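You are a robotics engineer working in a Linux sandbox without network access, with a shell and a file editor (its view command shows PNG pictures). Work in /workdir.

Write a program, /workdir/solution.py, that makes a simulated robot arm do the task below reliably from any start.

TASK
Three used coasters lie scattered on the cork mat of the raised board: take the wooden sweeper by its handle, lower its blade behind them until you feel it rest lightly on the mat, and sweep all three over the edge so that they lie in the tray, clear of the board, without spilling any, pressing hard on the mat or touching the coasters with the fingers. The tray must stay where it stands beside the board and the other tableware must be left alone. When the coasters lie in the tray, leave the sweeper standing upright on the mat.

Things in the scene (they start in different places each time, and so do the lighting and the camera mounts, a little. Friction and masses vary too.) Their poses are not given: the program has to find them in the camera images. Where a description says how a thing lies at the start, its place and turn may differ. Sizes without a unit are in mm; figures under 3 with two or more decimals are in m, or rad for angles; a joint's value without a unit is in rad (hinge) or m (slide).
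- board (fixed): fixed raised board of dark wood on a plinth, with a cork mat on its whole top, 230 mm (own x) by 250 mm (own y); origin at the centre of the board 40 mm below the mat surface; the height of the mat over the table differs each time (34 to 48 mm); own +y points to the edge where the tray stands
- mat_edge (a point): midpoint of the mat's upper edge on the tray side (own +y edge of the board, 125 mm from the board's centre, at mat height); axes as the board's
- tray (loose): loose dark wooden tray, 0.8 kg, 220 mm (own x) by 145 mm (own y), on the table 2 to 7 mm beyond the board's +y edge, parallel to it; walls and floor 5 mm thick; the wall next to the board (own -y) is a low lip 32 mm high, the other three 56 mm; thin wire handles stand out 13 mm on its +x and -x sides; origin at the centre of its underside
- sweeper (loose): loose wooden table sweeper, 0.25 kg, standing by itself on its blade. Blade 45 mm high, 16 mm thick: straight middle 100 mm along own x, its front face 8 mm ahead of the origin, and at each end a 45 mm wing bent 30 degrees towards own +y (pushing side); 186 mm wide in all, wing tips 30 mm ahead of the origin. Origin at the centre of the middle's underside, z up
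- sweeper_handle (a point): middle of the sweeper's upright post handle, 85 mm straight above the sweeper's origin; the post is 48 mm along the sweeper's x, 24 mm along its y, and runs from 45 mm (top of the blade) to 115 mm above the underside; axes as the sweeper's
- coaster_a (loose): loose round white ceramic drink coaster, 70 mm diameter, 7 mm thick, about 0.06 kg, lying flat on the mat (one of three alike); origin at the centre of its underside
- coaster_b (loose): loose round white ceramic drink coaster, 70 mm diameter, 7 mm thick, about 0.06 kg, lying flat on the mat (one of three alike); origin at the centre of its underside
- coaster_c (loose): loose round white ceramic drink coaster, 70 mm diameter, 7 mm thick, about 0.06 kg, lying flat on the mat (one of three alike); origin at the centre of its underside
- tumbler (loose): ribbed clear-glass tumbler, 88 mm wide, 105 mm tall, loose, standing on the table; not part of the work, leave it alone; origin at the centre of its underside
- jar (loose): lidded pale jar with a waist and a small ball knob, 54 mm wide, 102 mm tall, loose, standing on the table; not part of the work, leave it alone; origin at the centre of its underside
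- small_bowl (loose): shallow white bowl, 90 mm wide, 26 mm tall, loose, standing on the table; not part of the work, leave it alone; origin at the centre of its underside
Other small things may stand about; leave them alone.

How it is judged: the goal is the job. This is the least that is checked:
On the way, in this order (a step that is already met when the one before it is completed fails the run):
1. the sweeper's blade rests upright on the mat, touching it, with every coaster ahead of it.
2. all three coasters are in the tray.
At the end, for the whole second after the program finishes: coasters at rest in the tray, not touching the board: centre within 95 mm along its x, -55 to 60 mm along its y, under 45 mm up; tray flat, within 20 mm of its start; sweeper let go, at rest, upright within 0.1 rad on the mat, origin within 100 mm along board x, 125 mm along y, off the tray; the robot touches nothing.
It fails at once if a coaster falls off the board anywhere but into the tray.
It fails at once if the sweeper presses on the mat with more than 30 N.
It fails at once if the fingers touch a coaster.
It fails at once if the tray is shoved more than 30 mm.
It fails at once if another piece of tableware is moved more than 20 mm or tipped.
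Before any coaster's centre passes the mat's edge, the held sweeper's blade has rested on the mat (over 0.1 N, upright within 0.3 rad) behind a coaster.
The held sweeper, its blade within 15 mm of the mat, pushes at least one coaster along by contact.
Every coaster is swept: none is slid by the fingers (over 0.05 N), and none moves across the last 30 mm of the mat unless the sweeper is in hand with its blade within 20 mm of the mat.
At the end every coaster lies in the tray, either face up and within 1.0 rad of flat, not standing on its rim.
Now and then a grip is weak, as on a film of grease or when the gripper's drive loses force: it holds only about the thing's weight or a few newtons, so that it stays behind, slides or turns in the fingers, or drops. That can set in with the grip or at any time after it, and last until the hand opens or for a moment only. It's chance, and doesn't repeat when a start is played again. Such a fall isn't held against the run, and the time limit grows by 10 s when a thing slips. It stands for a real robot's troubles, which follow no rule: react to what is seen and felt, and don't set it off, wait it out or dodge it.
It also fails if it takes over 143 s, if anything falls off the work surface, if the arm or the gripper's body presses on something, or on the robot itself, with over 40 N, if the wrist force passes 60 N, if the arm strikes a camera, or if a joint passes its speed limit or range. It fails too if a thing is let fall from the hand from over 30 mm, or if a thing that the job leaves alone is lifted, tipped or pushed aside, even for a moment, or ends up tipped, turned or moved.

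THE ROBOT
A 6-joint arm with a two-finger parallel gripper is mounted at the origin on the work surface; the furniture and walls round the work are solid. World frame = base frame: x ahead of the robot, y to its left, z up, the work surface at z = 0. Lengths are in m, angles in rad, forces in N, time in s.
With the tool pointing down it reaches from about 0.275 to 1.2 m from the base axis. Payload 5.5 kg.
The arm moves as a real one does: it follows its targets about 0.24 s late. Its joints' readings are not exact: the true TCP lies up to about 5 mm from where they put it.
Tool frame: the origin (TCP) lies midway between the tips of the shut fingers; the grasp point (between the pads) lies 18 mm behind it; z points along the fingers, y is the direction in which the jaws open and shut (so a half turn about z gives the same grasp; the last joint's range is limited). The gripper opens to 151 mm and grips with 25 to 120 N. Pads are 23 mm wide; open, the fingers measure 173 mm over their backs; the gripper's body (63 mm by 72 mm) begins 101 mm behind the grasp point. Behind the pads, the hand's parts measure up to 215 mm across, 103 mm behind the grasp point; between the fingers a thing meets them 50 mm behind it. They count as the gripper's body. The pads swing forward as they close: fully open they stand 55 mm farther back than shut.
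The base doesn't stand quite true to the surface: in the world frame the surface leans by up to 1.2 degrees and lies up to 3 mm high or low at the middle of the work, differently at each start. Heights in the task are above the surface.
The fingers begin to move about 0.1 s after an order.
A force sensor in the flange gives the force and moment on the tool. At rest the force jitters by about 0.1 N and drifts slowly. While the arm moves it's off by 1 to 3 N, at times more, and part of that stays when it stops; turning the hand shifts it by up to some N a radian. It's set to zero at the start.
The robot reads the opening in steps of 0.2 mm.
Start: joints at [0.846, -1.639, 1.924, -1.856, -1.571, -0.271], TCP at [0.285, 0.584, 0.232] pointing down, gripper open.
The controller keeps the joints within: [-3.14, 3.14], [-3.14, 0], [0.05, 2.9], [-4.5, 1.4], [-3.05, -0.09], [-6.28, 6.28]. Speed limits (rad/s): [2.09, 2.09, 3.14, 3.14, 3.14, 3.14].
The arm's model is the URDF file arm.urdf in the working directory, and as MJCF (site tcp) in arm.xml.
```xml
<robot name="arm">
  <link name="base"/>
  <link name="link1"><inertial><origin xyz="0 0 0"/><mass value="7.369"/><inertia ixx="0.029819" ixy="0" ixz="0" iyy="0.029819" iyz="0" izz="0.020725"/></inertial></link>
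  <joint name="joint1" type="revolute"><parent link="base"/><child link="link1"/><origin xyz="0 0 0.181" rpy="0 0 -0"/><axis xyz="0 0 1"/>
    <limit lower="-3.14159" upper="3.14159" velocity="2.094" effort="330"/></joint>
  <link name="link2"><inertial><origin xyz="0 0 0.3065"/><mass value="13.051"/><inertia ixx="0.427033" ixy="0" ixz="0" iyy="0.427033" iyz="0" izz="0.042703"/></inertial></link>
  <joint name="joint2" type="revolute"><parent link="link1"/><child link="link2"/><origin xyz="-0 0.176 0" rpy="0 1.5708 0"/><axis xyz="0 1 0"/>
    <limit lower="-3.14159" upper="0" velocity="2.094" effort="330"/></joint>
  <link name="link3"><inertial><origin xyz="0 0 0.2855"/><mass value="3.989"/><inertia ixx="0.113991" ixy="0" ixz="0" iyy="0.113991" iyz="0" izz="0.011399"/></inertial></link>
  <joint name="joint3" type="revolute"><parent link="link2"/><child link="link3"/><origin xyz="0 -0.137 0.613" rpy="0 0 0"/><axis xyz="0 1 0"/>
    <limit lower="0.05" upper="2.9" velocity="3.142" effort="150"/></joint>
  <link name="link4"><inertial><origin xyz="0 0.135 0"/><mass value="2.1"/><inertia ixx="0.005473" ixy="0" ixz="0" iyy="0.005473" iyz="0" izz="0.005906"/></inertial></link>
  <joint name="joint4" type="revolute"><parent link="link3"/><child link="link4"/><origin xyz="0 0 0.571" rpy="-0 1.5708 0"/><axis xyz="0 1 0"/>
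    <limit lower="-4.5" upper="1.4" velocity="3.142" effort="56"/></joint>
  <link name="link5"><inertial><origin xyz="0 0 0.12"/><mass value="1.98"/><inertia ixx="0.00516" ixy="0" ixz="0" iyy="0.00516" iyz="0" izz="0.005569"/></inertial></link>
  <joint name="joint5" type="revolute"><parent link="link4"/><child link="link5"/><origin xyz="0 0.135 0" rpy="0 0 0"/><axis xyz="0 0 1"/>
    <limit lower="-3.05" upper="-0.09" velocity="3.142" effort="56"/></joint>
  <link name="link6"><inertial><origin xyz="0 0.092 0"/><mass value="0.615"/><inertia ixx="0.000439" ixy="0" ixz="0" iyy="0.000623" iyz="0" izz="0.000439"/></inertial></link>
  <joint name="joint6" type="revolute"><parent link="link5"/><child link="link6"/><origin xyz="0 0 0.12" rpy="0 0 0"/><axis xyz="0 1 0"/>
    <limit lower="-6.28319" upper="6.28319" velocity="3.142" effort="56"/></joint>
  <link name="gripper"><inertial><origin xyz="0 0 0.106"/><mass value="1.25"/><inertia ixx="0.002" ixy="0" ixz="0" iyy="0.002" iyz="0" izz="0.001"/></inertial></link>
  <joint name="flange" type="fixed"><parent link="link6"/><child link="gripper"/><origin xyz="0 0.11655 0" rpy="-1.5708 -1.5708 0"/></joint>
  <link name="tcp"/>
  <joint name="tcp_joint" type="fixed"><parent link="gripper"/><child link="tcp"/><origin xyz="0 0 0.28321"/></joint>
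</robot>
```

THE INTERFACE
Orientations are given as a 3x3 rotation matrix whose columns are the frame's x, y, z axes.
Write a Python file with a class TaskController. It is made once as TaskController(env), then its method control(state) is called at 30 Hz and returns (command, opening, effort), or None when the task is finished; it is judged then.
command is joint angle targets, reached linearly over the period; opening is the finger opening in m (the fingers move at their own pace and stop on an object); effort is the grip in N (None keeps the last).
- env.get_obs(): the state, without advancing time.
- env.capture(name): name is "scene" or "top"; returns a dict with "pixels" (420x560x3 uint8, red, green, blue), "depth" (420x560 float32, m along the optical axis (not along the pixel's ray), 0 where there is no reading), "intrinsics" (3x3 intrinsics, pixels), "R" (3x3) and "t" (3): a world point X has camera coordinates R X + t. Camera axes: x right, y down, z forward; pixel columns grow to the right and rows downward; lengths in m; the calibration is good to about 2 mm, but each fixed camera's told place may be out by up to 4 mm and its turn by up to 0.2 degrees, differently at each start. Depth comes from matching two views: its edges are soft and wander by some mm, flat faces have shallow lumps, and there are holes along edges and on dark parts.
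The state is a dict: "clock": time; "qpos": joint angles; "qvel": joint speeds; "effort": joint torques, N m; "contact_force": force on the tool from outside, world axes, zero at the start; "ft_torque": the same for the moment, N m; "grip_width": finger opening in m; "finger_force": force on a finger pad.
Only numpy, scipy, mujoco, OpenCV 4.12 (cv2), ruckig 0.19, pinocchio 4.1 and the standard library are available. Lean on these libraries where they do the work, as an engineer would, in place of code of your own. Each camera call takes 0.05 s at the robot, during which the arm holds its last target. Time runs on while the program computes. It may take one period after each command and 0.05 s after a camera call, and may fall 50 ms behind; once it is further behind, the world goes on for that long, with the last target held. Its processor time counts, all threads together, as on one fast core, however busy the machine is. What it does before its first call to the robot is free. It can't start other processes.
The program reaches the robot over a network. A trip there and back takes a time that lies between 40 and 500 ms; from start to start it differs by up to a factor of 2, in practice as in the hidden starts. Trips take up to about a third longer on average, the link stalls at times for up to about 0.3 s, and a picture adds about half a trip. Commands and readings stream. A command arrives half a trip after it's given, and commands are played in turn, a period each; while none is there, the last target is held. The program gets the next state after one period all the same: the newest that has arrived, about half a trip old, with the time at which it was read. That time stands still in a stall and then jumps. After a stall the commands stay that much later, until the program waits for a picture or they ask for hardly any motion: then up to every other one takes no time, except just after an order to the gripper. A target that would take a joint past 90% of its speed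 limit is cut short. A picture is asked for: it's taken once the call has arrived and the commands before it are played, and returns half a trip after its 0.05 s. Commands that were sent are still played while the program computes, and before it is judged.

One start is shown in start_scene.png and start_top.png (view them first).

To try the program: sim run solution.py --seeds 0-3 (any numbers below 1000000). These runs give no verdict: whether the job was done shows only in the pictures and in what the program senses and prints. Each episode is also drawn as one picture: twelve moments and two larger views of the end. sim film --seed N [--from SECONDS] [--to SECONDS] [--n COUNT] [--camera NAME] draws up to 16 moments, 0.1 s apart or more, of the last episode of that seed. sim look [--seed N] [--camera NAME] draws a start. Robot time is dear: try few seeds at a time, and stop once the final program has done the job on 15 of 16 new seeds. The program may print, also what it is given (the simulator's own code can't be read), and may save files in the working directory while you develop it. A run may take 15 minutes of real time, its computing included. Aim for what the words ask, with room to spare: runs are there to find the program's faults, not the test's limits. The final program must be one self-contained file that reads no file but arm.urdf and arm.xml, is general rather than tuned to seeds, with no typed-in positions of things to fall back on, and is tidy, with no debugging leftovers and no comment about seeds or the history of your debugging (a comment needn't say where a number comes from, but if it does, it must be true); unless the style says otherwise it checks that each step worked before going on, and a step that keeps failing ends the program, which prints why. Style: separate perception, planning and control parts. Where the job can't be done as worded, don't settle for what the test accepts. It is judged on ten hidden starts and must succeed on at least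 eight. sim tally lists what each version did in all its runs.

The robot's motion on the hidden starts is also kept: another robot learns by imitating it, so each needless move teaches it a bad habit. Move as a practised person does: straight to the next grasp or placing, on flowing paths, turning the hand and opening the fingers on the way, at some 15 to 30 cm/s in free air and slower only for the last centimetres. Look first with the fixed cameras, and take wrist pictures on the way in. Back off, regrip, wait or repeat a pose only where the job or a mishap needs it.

```bash
cd /workdir; ls -la; cat arm.xml; sim --help; nproc
```

View /workdir/start_scene.png

View /workdir/start_top.png

```text
total 728
drwxr-xr-x  3 agent agent   4096 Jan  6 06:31 .
drwxr-xr-x 23 root  root    4096 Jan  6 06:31 ..
-rw-r--r--  1 agent agent   2863 Jan  1  1970 arm.urdf
-rw-r--r--  1 agent agent   1917 Jan  1  1970 arm.xml
drwxr-xr-x  2 agent agent   4096 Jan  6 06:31 pics
-rw-r--r--  1 agent agent 355027 Jan  1  1970 start_scene.png
-rw-r--r--  1 agent agent 366067 Jan  1  1970 start_top.png
<mujoco model="arm">
  <compiler angle="radian" eulerseq="XYZ"/>
  <worldbody>
    <body name="link1" pos="0 0 0.181" euler="0 0 -0">
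      <joint name="joint1" axis="0 0 1" range="-3.14159 3.14159" armature="7.42"/>
      <inertial pos="0 0 0" mass="7.369" fullinertia="0.029819 0.029819 0.020725 0 0 0"/>
      <body name="link2" pos="-0 0.176 0" euler="0 1.5708 0">
        <joint name="joint2" axis="0 1 0" range="-3.14159 0" armature="7.43"/>
        <inertial pos="0 0 0.3065" mass="13.051" fullinertia="0.427033 0.427033 0.042703 0 0 0"/>
        <body name="link3" pos="0 -0.137 0.613" euler="0 0 0">
          <joint name="joint3" axis="0 1 0" range="0.05 2.9" armature="2.79"/>
          <inertial pos="0 0 0.2855" mass="3.989" fullinertia="0.113991 0.113991 0.011399 0 0 0"/>
          <body name="link4" pos="0 0 0.571" euler="-0 1.5708 0">
            <joint name="joint4" axis="0 1 0" range="-4.5 1.4" armature="0.85"/>
            <inertial pos="0 0.135 0" mass="2.1" fullinertia="0.005473 0.005473 0.005906 0 0 0"/>
            <body name="link5" pos="0 0.135 0" euler="0 0 0">
              <joint name="joint5" axis="0 0 1" range="-3.05 -0.09" armature="0.842"/>
              <inertial pos="0 0 0.12" mass="1.98" fullinertia="0.00516 0.00516 0.005569 0 0 0"/>
              <body name="link6" pos="0 0 0.12" euler="0 0 0">
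                <joint name="joint6" axis="0 1 0" range="-6.28319 6.28319" armature="0.833"/>
                <inertial pos="0 0.092 0" mass="0.615" fullinertia="0.000439 0.000623 0.000439 0 0 0"/>
                <body name="gripper" pos="0 0.11655 0" euler="-1.5708 -1.5708 0">
                  <inertial pos="0 0 0.106" mass="1.25" diaginertia="0.002 0.002 0.001"/>
                  <site name="tcp" pos="0 0 0.28321"/>
                </body>
              </body>
            </body>
          </body>
        </body>
      </body>
    </body>
  </worldbody>
</mujoco>usage: sim [-h] {run,look,film,tally} ...

positional arguments:
  {run,look,film,tally}

options:
  -h, --help            show this help message and exit
4
```

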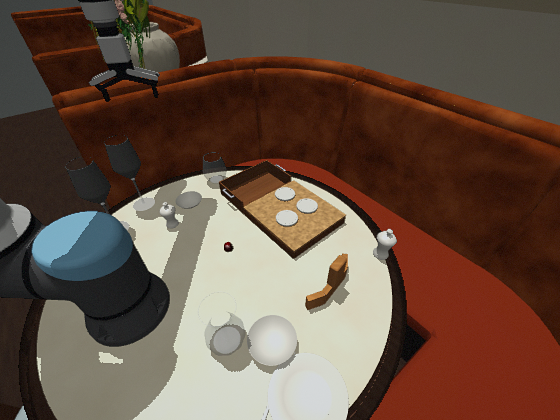

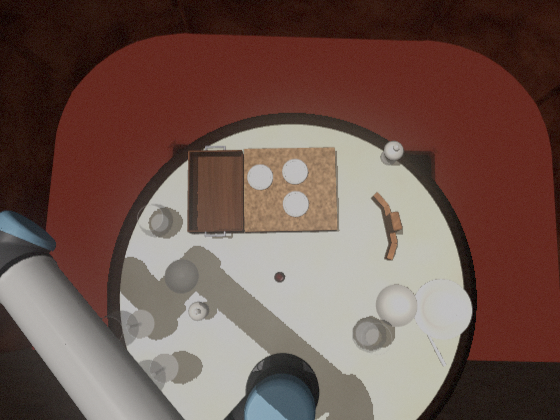

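```bash
cd /workdir; sim run --help; sim look --help; sim film --help; sim tally; ls pics; for s in 1 2 3 4 5 6; do sim look --seed $s; done; ls pics; python3 -c "import matplotlib; print(1)"; python3 -c "import cv2,mujoco,ruckig; print(mujoco.__version__)"
```

```text
usage: sim run [-h] [--seeds SEEDS] [--film] program

positional arguments:
  program

options:
  -h, --help     show this help message and exit
  --seeds SEEDS
  --film
usage: sim look [-h] [--seed SEED] [--camera CAMERA]

options:
  -h, --help       show this help message and exit
  --seed SEED
  --camera CAMERA
usage: sim film [-h] [--seed SEED] [--from START] [--to STOP] [--n N]
                [--camera CAMERA]

options:
  -h, --help       show this help message and exit
  --seed SEED
  --from START
  --to STOP
  --n N
  --camera CAMERA
no runs yet
picture: /workdir/pics/look_1.png
picture: /workdir/pics/look_2.png
picture: /workdir/pics/look_3.png
picture: /workdir/pics/look_4.png
picture: /workdir/pics/look_5.png
picture: /workdir/pics/look_6.png
look_1.png
look_2.png
look_3.png
look_4.png
look_5.png
look_6.png
3.10.0
Traceback (most recent call last):
  File "<string>", line 1, in <module>
    import matplotlib; print(1)
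    ^^^^^^^^^^^^^^^^^
ModuleNotFoundError: No module named 'matplotlib'
```

```bash
cd /workdir; python3 -c "
import cv2,numpy as np
ims=[cv2.imread(f'pics/look_{i}.png') for i in range(1,7)]
print(ims[0].shape)
cv2.imwrite('pics/m.png',np.vstack([np.hstack(ims[i:i+2]) for i in (0,2,4)]))"
```

View /workdir/pics/m.png

```text
(420, 560, 3)
```

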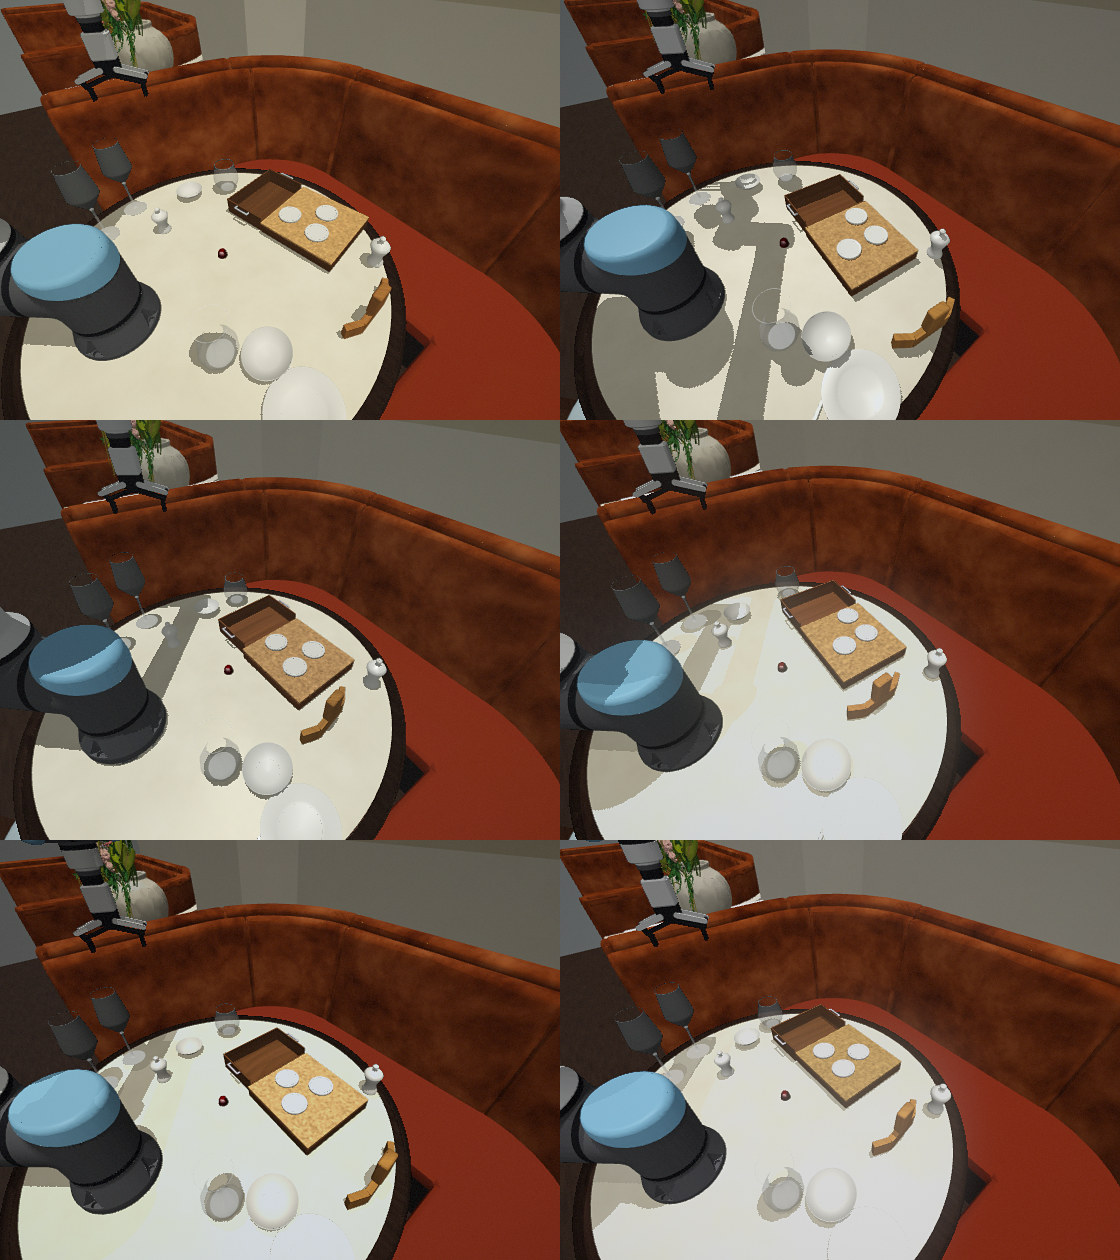

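```bash
cd /workdir; mkdir -p data; cat > grab.py <<'E'
import numpy as np, pickle, os, time
class TaskController:
    def __init__(s, env):
        s.env=env; s.n=0
    def control(s, st):
        print({k:np.round(v,3) for k,v in st.items()})
        d={}
        for c in ("top","scene"):
            d[c]=s.env.capture(c); print(s.env.get_obs()['clock'])
        d['top2']=s.env.capture('top')
        d['st']=st
        k=len(os.listdir('/workdir/data'))
        pickle.dump(d,open(f'/workdir/data/g_{time.time():.3f}.pkl','wb'))
        return None
E
time sim run grab.py --seeds 0-7; ls data
```

```text
seed 0: ran (3.44 s)
  peaks (forces smoothed over 0.04 s; joint_speed as a share of its limit): {'wrist_N': 0.04, 'joint_speed': 0.0}
  printed:
    {'clock': np.float64(0.0), 'qpos': array([ 0.846, -1.639,  1.924, -1.856, -1.571, -0.271]), 'qvel': array([ 0.001, -0.   , -0.001, -0.001, -0.001,  0.   ]), 'effort': array([ 4.0000e-03, -4.0541e+01, -4.7135e+01, -4.5970e+00, -4.1000e-02,
            2.6000e-02]), 'contact_force': array([0., 0., 0.]), 'ft_torque': array([-0.   , -0.001,  0.   ]), 'finger_force': np.float64(0.0), 'grip_width': np.float64(0.151)}
    0.5333
    1.2333
seed 1: ran (3.43 s)
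  peaks (forces smoothed over 0.04 s; joint_speed as a share of its limit): {'wrist_N': 0.04, 'joint_speed': 0.0}
  printed:
    {'clock': np.float64(0.0), 'qpos': array([ 0.846, -1.639,  1.924, -1.856, -1.571, -0.271]), 'qvel': array([-0.   ,  0.   , -0.001, -0.   ,  0.   ,  0.001]), 'effort': array([-8.2600e-01, -3.8964e+01, -4.7406e+01, -4.6490e+00,  1.7000e-02,
            6.0000e-02]), 'contact_force': array([0., 0., 0.]), 'ft_torque': array([0.006, 0.004, 0.002]), 'finger_force': np.float64(0.0), 'grip_width': np.float64(0.151)}
    0.475
    1.1833
seed 2: ran (3.8 s)
  peaks (forces smoothed over 0.04 s; joint_speed as a share of its limit): {'wrist_N': 0.05, 'joint_speed': 0.0}
  printed:
    {'clock': np.float64(0.0), 'qpos': array([ 0.846, -1.639,  1.924, -1.856, -1.571, -0.271]), 'qvel': array([-0.   , -0.001, -0.   ,  0.001, -0.   , -0.001]), 'effort': array([ 2.1100e-01, -4.1066e+01, -4.7064e+01, -4.5840e+00, -3.2000e-02,
           -4.7000e-02]), 'contact_force': array([0., 0., 0.]), 'ft_torque': array([-0.   ,  0.001,  0.001]), 'finger_force': np.float64(0.0), 'grip_width': np.float64(0.151)}
    0.5417
    1.4083
seed 3: ran (3.63 s)
  peaks (forces smoothed over 0.04 s; joint_speed as a share of its limit): {'wrist_N': 0.03, 'joint_speed': 0.0}
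  printed:
    {'clock': np.float64(0.0), 'qpos': array([ 0.846, -1.639,  1.924, -1.856, -1.571, -0.271]), 'qvel': array([-0.001,  0.001,  0.001,  0.   ,  0.   , -0.001]), 'effort': array([ 1.0200e+00, -4.1549e+01, -4.7001e+01, -4.4960e+00,  5.4000e-02,
           -9.0000e-03]), 'contact_force': array([0., 0., 0.]), 'ft_torque': array([-0.005,  0.001,  0.004]), 'finger_force': np.float64(0.0), 'grip_width': np.float64(0.151)}
    0.525
    1.3083
seed 4: ran (3.34 s)
  peaks (forces smoothed over 0.04 s; joint_speed as a share of its limit): {'wrist_N': 0.04, 'joint_speed': 0.0}
  printed:
    {'clock': np.float64(0.0), 'qpos': array([ 0.846, -1.639,  1.924, -1.856, -1.571, -0.271]), 'qvel': array([-0.   ,  0.   , -0.   , -0.001, -0.   ,  0.   ]), 'effort': array([-5.9500e-01, -3.9186e+01, -4.7438e+01, -4.6300e+00, -9.0000e-02,
           -3.5000e-02]), 'contact_force': array([0., 0., 0.]), 'ft_torque': array([ 0.001, -0.002,  0.008]), 'finger_force': np.float64(0.0), 'grip_width': np.float64(0.151)}
    0.4333
    1.1333
seed 5: ran (3.18 s)
  peaks (forces smoothed over 0.04 s; joint_speed as a share of its limit): {'wrist_N': 0.03, 'joint_speed': 0.0}
  printed:
    {'clock': np.float64(0.0), 'qpos': array([ 0.846, -1.639,  1.924, -1.856, -1.571, -0.271]), 'qvel': array([ 0.   ,  0.001, -0.   , -0.001,  0.   , -0.   ]), 'effort': array([-6.0000e-03, -4.1229e+01, -4.7144e+01, -4.5280e+00, -1.2400e-01,
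            3.0000e-02]), 'contact_force': array([0., 0., 0.]), 'ft_torque': array([-0.008, -0.003, -0.001]), 'finger_force': np.float64(0.0), 'grip_width': np.float64(0.151)}
    0.425
    1.0333
seed 6: ran (3.08 s)
  peaks (forces smoothed over 0.04 s; joint_speed as a share of its limit): {'wrist_N': 0.03, 'joint_speed': 0.0}
  printed:
    {'clock': np.float64(0.0), 'qpos': array([ 0.846, -1.639,  1.924, -1.856, -1.571, -0.271]), 'qvel': array([-0.001,  0.001,  0.001, -0.001, -0.   ,  0.001]), 'effort': array([-7.5300e-01, -3.9496e+01, -4.7370e+01, -4.5580e+00,  9.0000e-03,
            2.9000e-02]), 'contact_force': array([0., 0., 0.]), 'ft_torque': array([ 0.001, -0.005,  0.003]), 'finger_force': np.float64(0.0), 'grip_width': np.float64(0.151)}
    0.4083
    0.95
seed 7: ran (3.84 s)
  peaks (forces smoothed over 0.04 s; joint_speed as a share of its limit): {'wrist_N': 0.04, 'joint_speed': 0.0}
  printed:
    {'clock': np.float64(0.0), 'qpos': array([ 0.846, -1.639,  1.924, -1.856, -1.571, -0.271]), 'qvel': array([-0.   ,  0.   ,  0.   , -0.   ,  0.001, -0.001]), 'effort': array([  0.5  , -41.516, -47.032,  -4.418,  -0.073,  -0.09 ]), 'contact_force': array([0., 0., 0.]), 'ft_torque': array([ 0.006, -0.002, -0.006]), 'finger_force': np.float64(0.0), 'grip_width': np.float64(0.151)}
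    0.5583
    1.4333
8 run
g_1799217159.262.pkl
g_1799217159.404.pkl
g_1799217160.173.pkl
g_1799217160.758.pkl
g_1799217164.478.pkl
g_1799217164.579.pkl
g_1799217165.437.pkl
g_1799217167.652.pkl

real	0m13.777s
user	0m0.032s
sys	0m0.000s
```

```bash
cd /workdir; cat > v.py <<'E'
import pickle,glob,numpy as np,cv2
fs=sorted(glob.glob('data/g_*.pkl'))
rows=[]
def cloud(c):
    K=c['intrinsics'];d=c['depth'];v,u=np.mgrid[:420,:560]
    P=np.stack([(u-K[0,2])/K[0,0]*d,(v-K[1,2])/K[1,1]*d,d],-1)
    return (P-c['t'])@c['R']
for i,f in enumerate(fs):
    D=pickle.load(open(f,'rb'))
    if i<2:
      for n in('top','scene'):
        c=D[n];print(n,c['intrinsics'].round(1).tolist(),c['R'].round(3).tolist(),-c['R'].T@c['t'])
    r=[]
    for n,sl in(('top',np.s_[110:290,160:450]),('scene',np.s_[150:330,170:460])):
        c=D[n];W=cloud(c)
        h=cv2.applyColorMap(np.clip((W[...,2]+.02)/.15*255,0,255).astype('u1'),cv2.COLORMAP_TURBO);h[c['depth']==0]=0
        r+=[c['pixels'][...,::-1][sl],h[sl]]
    rows.append(np.hstack(r))
for k in(0,1):cv2.imwrite(f'pics/m{k}.png',cv2.resize(np.vstack(rows[4*k:4*k+4]),None,fx=1.7,fy=1.7,interpolation=cv2.INTER_NEAREST))
E
python3 v.py
```

View /workdir/pics/m0.png

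View /workdir/pics/m1.png

```text
top [[509.5, 0.0, 292.6], [0.0, 509.5, 207.2], [0.0, 0.0, 1.0]] [[-0.012, -1.0, -0.011], [-0.987, 0.014, -0.157], [0.157, 0.009, -0.987]] [ 0.25133568 -0.02318549  1.38682651]
scene [[282.7, 0.0, 279.4], [0.0, 282.7, 211.5], [0.0, 0.0, 1.0]] [[0.814, -0.58, 0.032], [-0.369, -0.559, -0.743], [0.449, 0.592, -0.669]] [ 0.08090571 -0.50641199  0.64898344]
top [[509.5, 0.0, 292.6], [0.0, 509.5, 207.2], [0.0, 0.0, 1.0]] [[-0.019, -1.0, 0.007], [-0.993, 0.018, -0.114], [0.114, -0.009, -0.993]] [ 0.30166735 -0.00655886  1.37417629]
scene [[282.7, 0.0, 279.4], [0.0, 282.7, 211.5], [0.0, 0.0, 1.0]] [[0.784, -0.621, -0.015], [-0.436, -0.533, -0.725], [0.442, 0.574, -0.689]] [ 0.11517875 -0.49343686  0.65804573]
```

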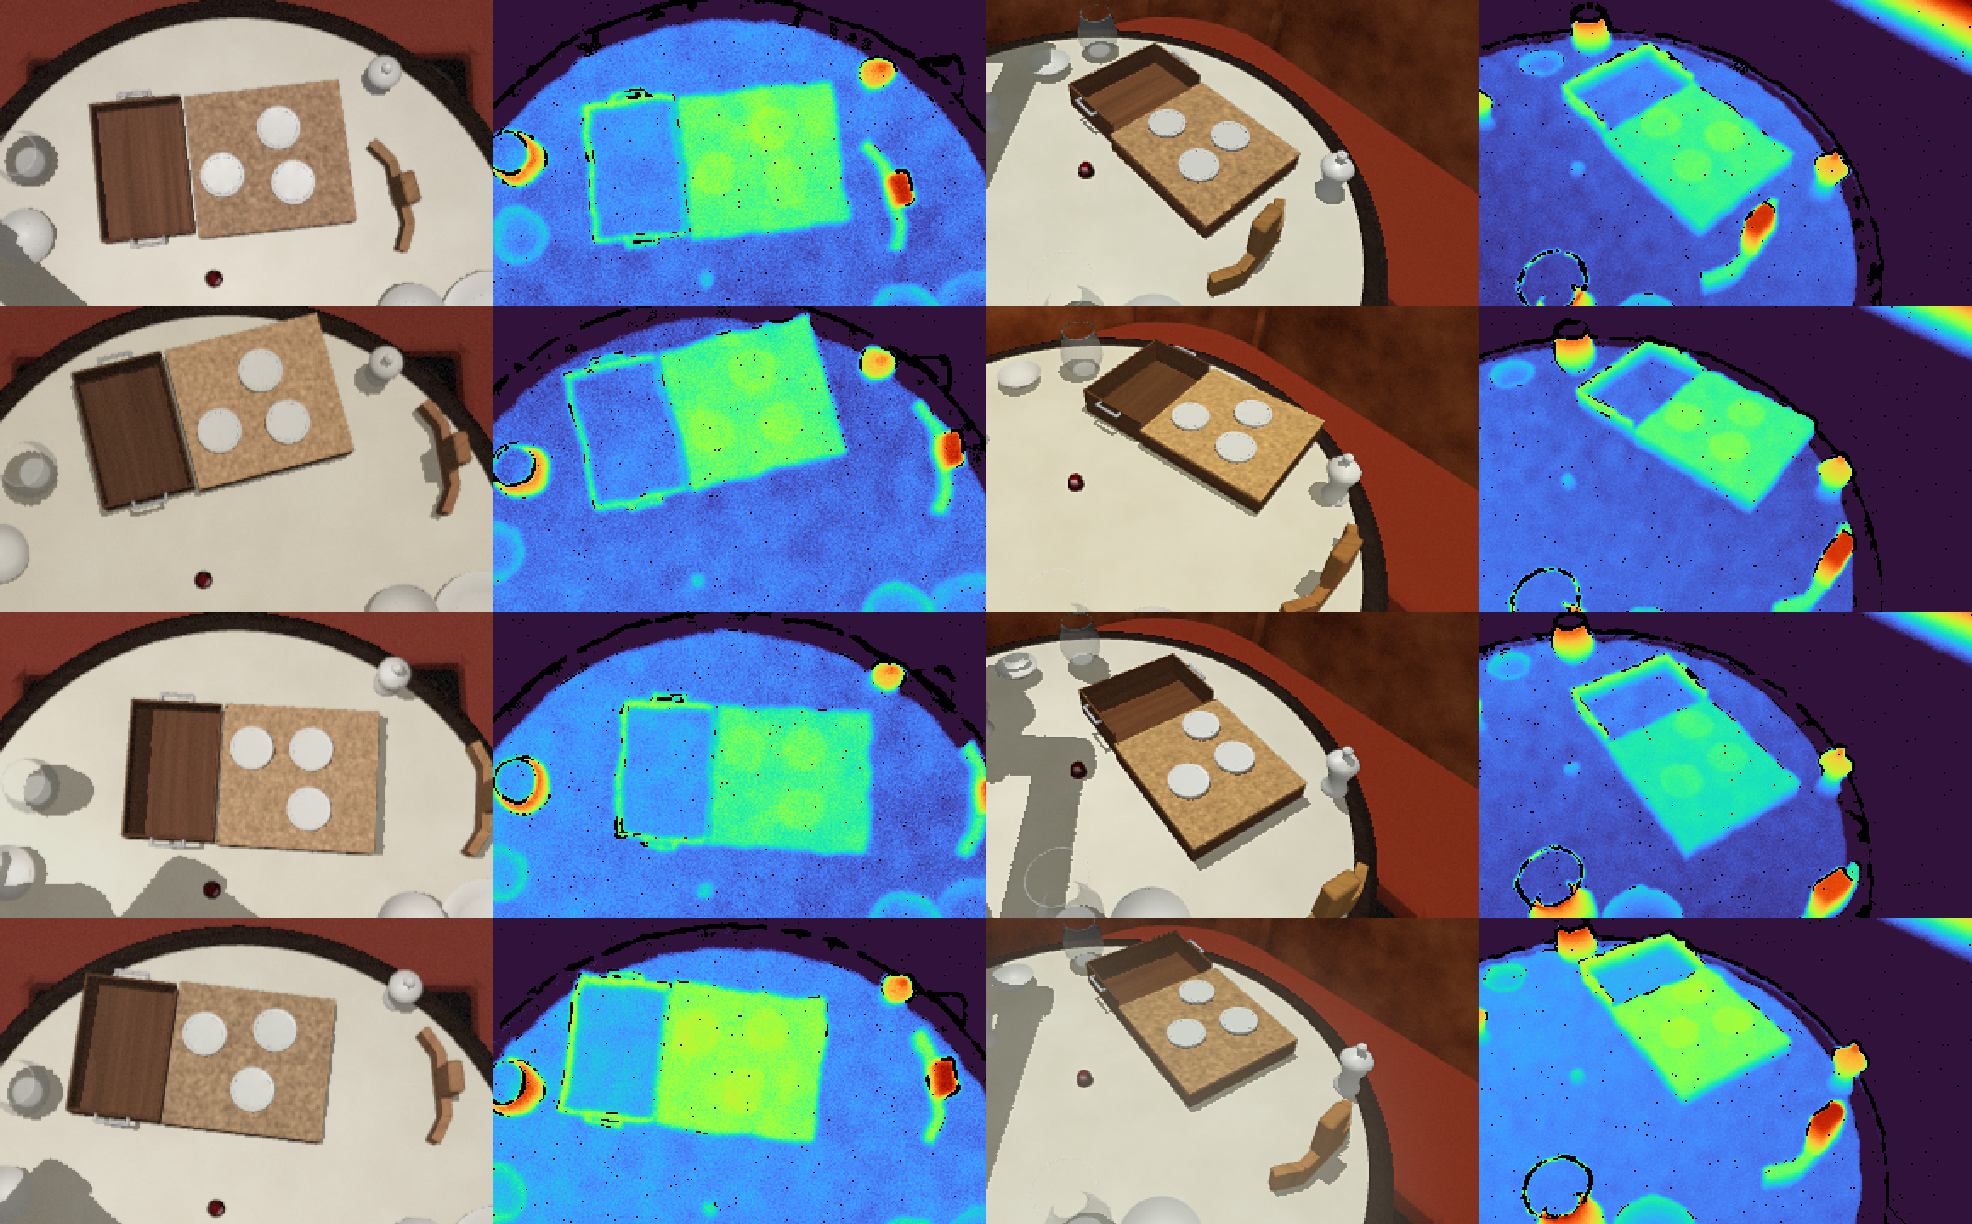

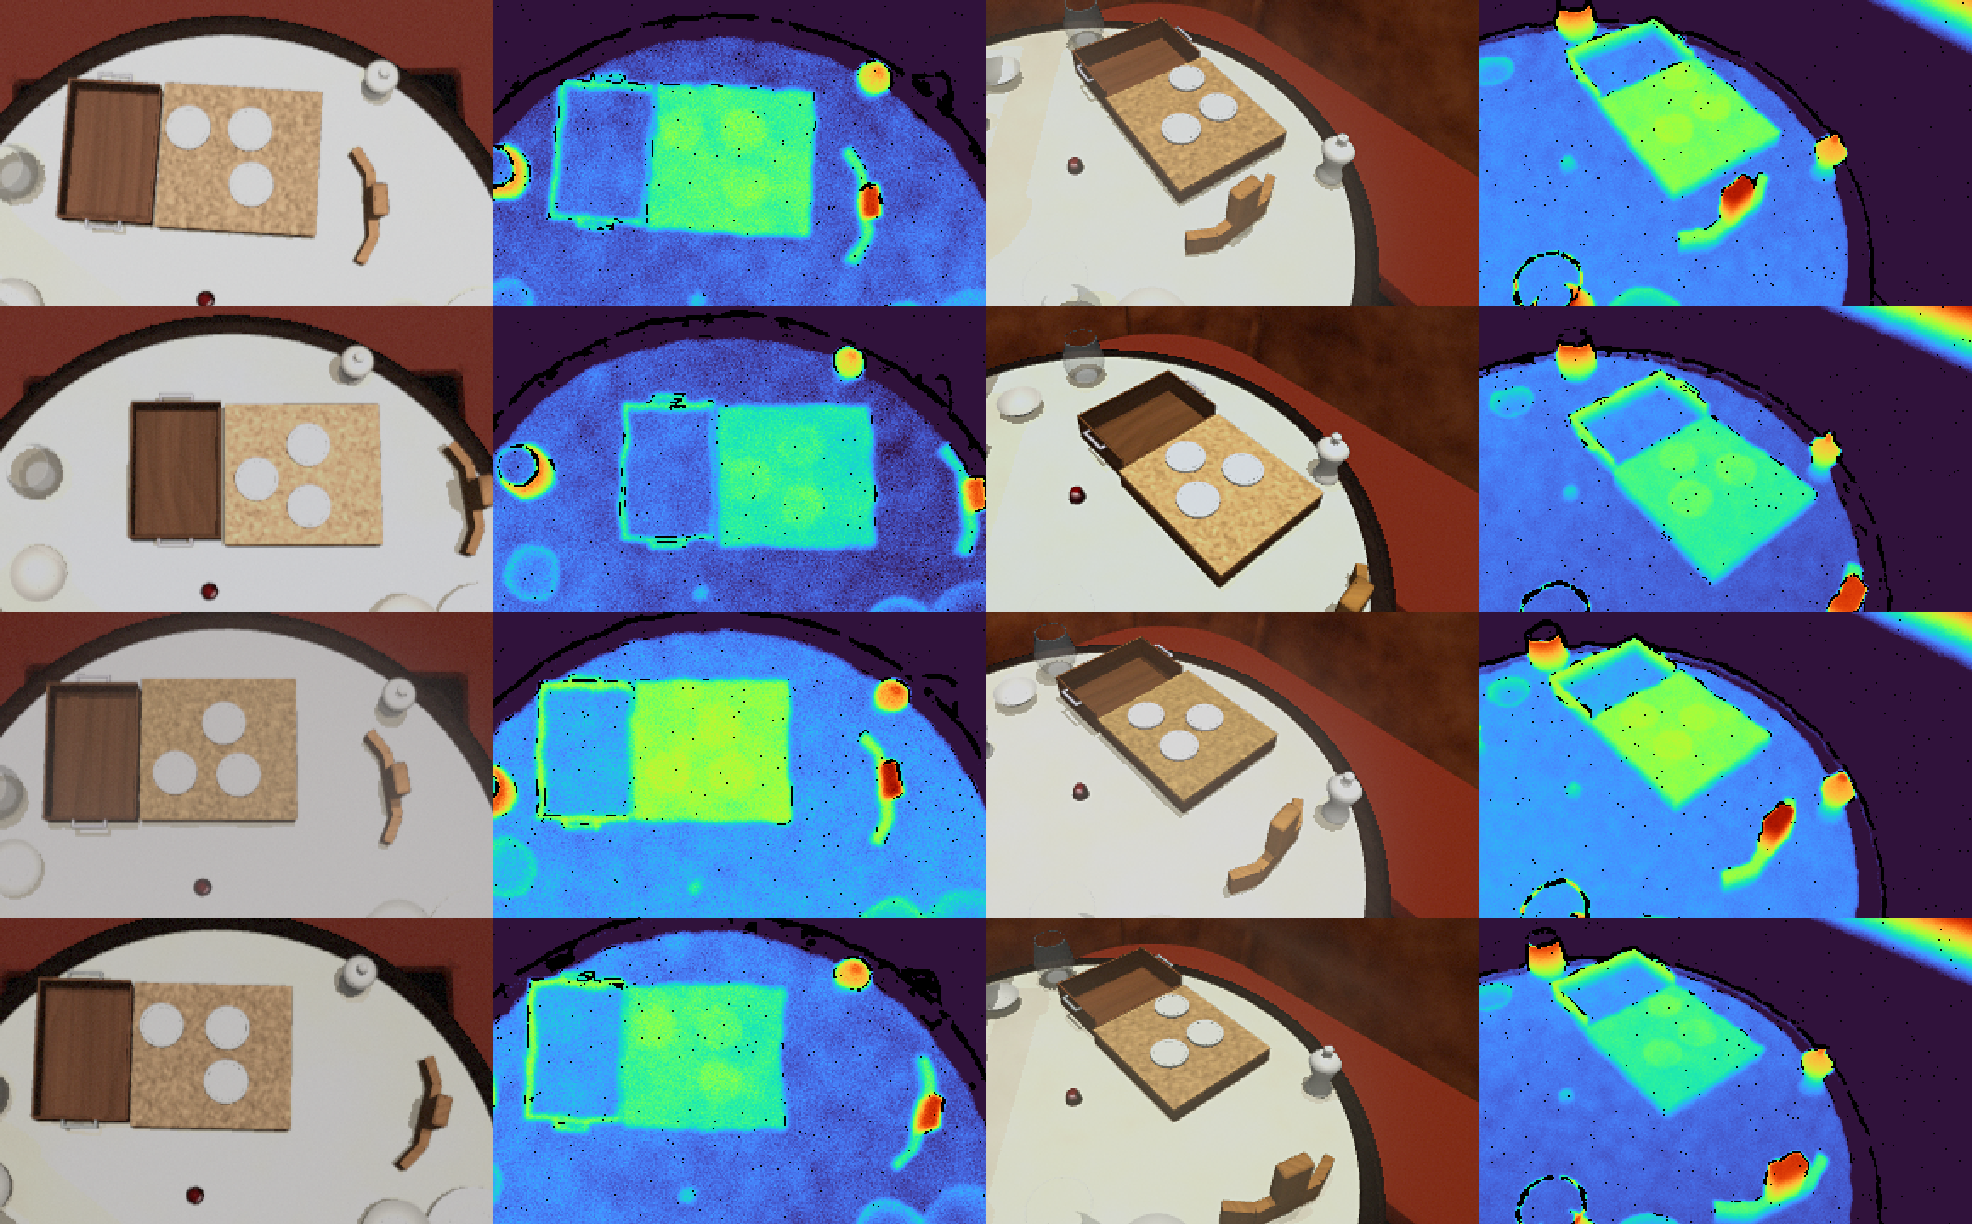

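```bash
cd /workdir; cat > v2.py <<'E'
import pickle,glob,numpy as np,cv2
exec(open('v.py').read().split('for i,f')[0])
rows=[]
for i,f in enumerate(fs):
    D=pickle.load(open(f,'rb'))
    r=[]
    for n in('top','scene'):
        c=D[n];W=cloud(c);ok=(c['depth']>0)&(abs(W[...,2])<.025)&(c['pixels'].min(-1)>90)
        P=W[ok]
        for t in(.02,.008,.005,.005):
            A=np.c_[P[:,:2]-[.5,0],np.ones(len(P))]
            if t==.02: k=np.ones(len(P),bool)
            co=np.linalg.lstsq(A[k],P[k,2],rcond=None)[0];e=P[:,2]-A@co;k=abs(e)<t
        print(i,n,np.degrees(co[:2]).round(2),round(co[2]*1e3,1),round(e[k].std()*1e3,2),end=' | ')
        H=W[...,2]-(W[...,0]-.5)*co[0]-W[...,1]*co[1]-co[2]
        hsv=cv2.cvtColor(c['pixels'],cv2.COLOR_RGB2HSV)
        m=(H>.028)&(H<.054)&(hsv[...,1]>60)&(hsv[...,2]>110)&(c['depth']>0)&(np.hypot(W[...,0]-.55,W[...,1])<.15)
        print('mat',round(np.median(H[m])*1e3,1),np.percentile(hsv[m],[5,50,95],axis=0).astype(int).T.tolist())
        if i in(0,6):
            h=cv2.applyColorMap(np.clip((H+.02)/.3*255,0,255).astype('u1'),cv2.COLORMAP_TURBO);h[c['depth']==0]=0
            r+=[h,cv2.applyColorMap(np.clip(hsv[...,0]*8.,0,255).astype('u1'),cv2.COLORMAP_TURBO) if n=='top' else cv2.applyColorMap(hsv[...,1],cv2.COLORMAP_TURBO)]
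        if n=='scene':
            m=(np.hypot(W[...,0]-.18,W[...,1]-.33)<.14)&(c['depth']>0)&(H<.3); print('   glass',np.sort(H[m])[-10].round(3), W[m&(H>.15)].min(0).round(3),W[m&(H>.15)].max(0).round(3))
    if r: rows+=[np.hstack(r[:2]),np.hstack(r[2:])]
cv2.imwrite('pics/m.png',np.hstack([np.vstack(rows[:2]),np.vstack(rows[2:])]))
E
python3 v2.py
```

View /workdir/pics/m.png

```text
0 top [1.06 0.13] 3.5 2.52 | mat 40.3 [[13, 14, 15], [92, 98, 103], [148, 163, 176]]
0 scene [1.23 0.15] -1.3 1.6 | mat 40.1 [[16, 17, 17], [116, 122, 128], [161, 178, 191]]
   glass 0.243 [0.05  0.264 0.141] [0.196 0.423 0.236]
1 top [-1.    0.04] -1.3 2.51 | mat 44.9 [[15, 15, 16], [101, 106, 110], [160, 175, 187]]
1 scene [-0.94  0.02] -4.6 1.58 | mat 45.7 [[17, 18, 19], [127, 134, 141], [178, 200, 214]]
   glass 0.245 [0.046 0.27  0.152] [0.208 0.455 0.249]
2 top [0.27 0.88] 4.5 2.52 | mat 35.3 [[15, 15, 16], [95, 100, 104], [166, 182, 194]]
2 scene [0.27 0.9 ] -3.0 1.66 | mat 36.2 [[17, 17, 18], [122, 128, 135], [168, 186, 200]]
   glass 0.245 [0.048 0.269 0.15 ] [0.208 0.468 0.247]
3 top [-0.05  0.59] 9.1 2.5 | mat 42.0 [[15, 15, 16], [92, 96, 101], [150, 166, 181]]
3 scene [-0.19  0.76] 6.8 1.61 | mat 42.1 [[17, 17, 18], [104, 110, 116], [161, 176, 189]]
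   glass 0.244 [0.048 0.264 0.162] [0.199 0.459 0.258]
4 top [-0.92 -0.25] -4.8 2.52 | mat 44.7 [[15, 16, 17], [87, 95, 99], [174, 191, 205]]
4 scene [-0.77 -0.28] 2.6 1.63 | mat 45.0 [[17, 18, 18], [113, 118, 124], [176, 192, 207]]
   glass 0.245 [0.043 0.268 0.155] [0.2   0.428 0.253]
5 top [-0.11  0.9 ] -4.8 2.54 | mat 39.3 [[15, 17, 21], [76, 91, 100], [184, 200, 202]]
5 scene [-0.06  0.89] 0.4 1.59 | mat 39.3 [[17, 19, 22], [104, 123, 132], [177, 215, 219]]
   glass 0.244 [0.052 0.262 0.156] [0.202 0.466 0.251]
6 top [-0.77  0.04] 9.1 2.52 | mat 42.8 [[15, 16, 17], [87, 92, 97], [151, 164, 176]]
6 scene [-0.78  0.15] 7.3 1.63 | mat 43.1 [[18, 19, 19], [110, 117, 124], [174, 188, 200]]
   glass 0.243 [0.044 0.264 0.163] [0.207 0.461 0.257]
7 top [0.69 0.96] 3.8 2.51 | mat 34.2 [[15, 15, 16], [93, 99, 103], [145, 161, 175]]
7 scene [0.48 0.91] 2.1 1.62 | mat 34.3 [[17, 18, 19], [110, 115, 121], [172, 187, 201]]
   glass 0.244 [0.046 0.263 0.153] [0.203 0.468 0.25 ]
```

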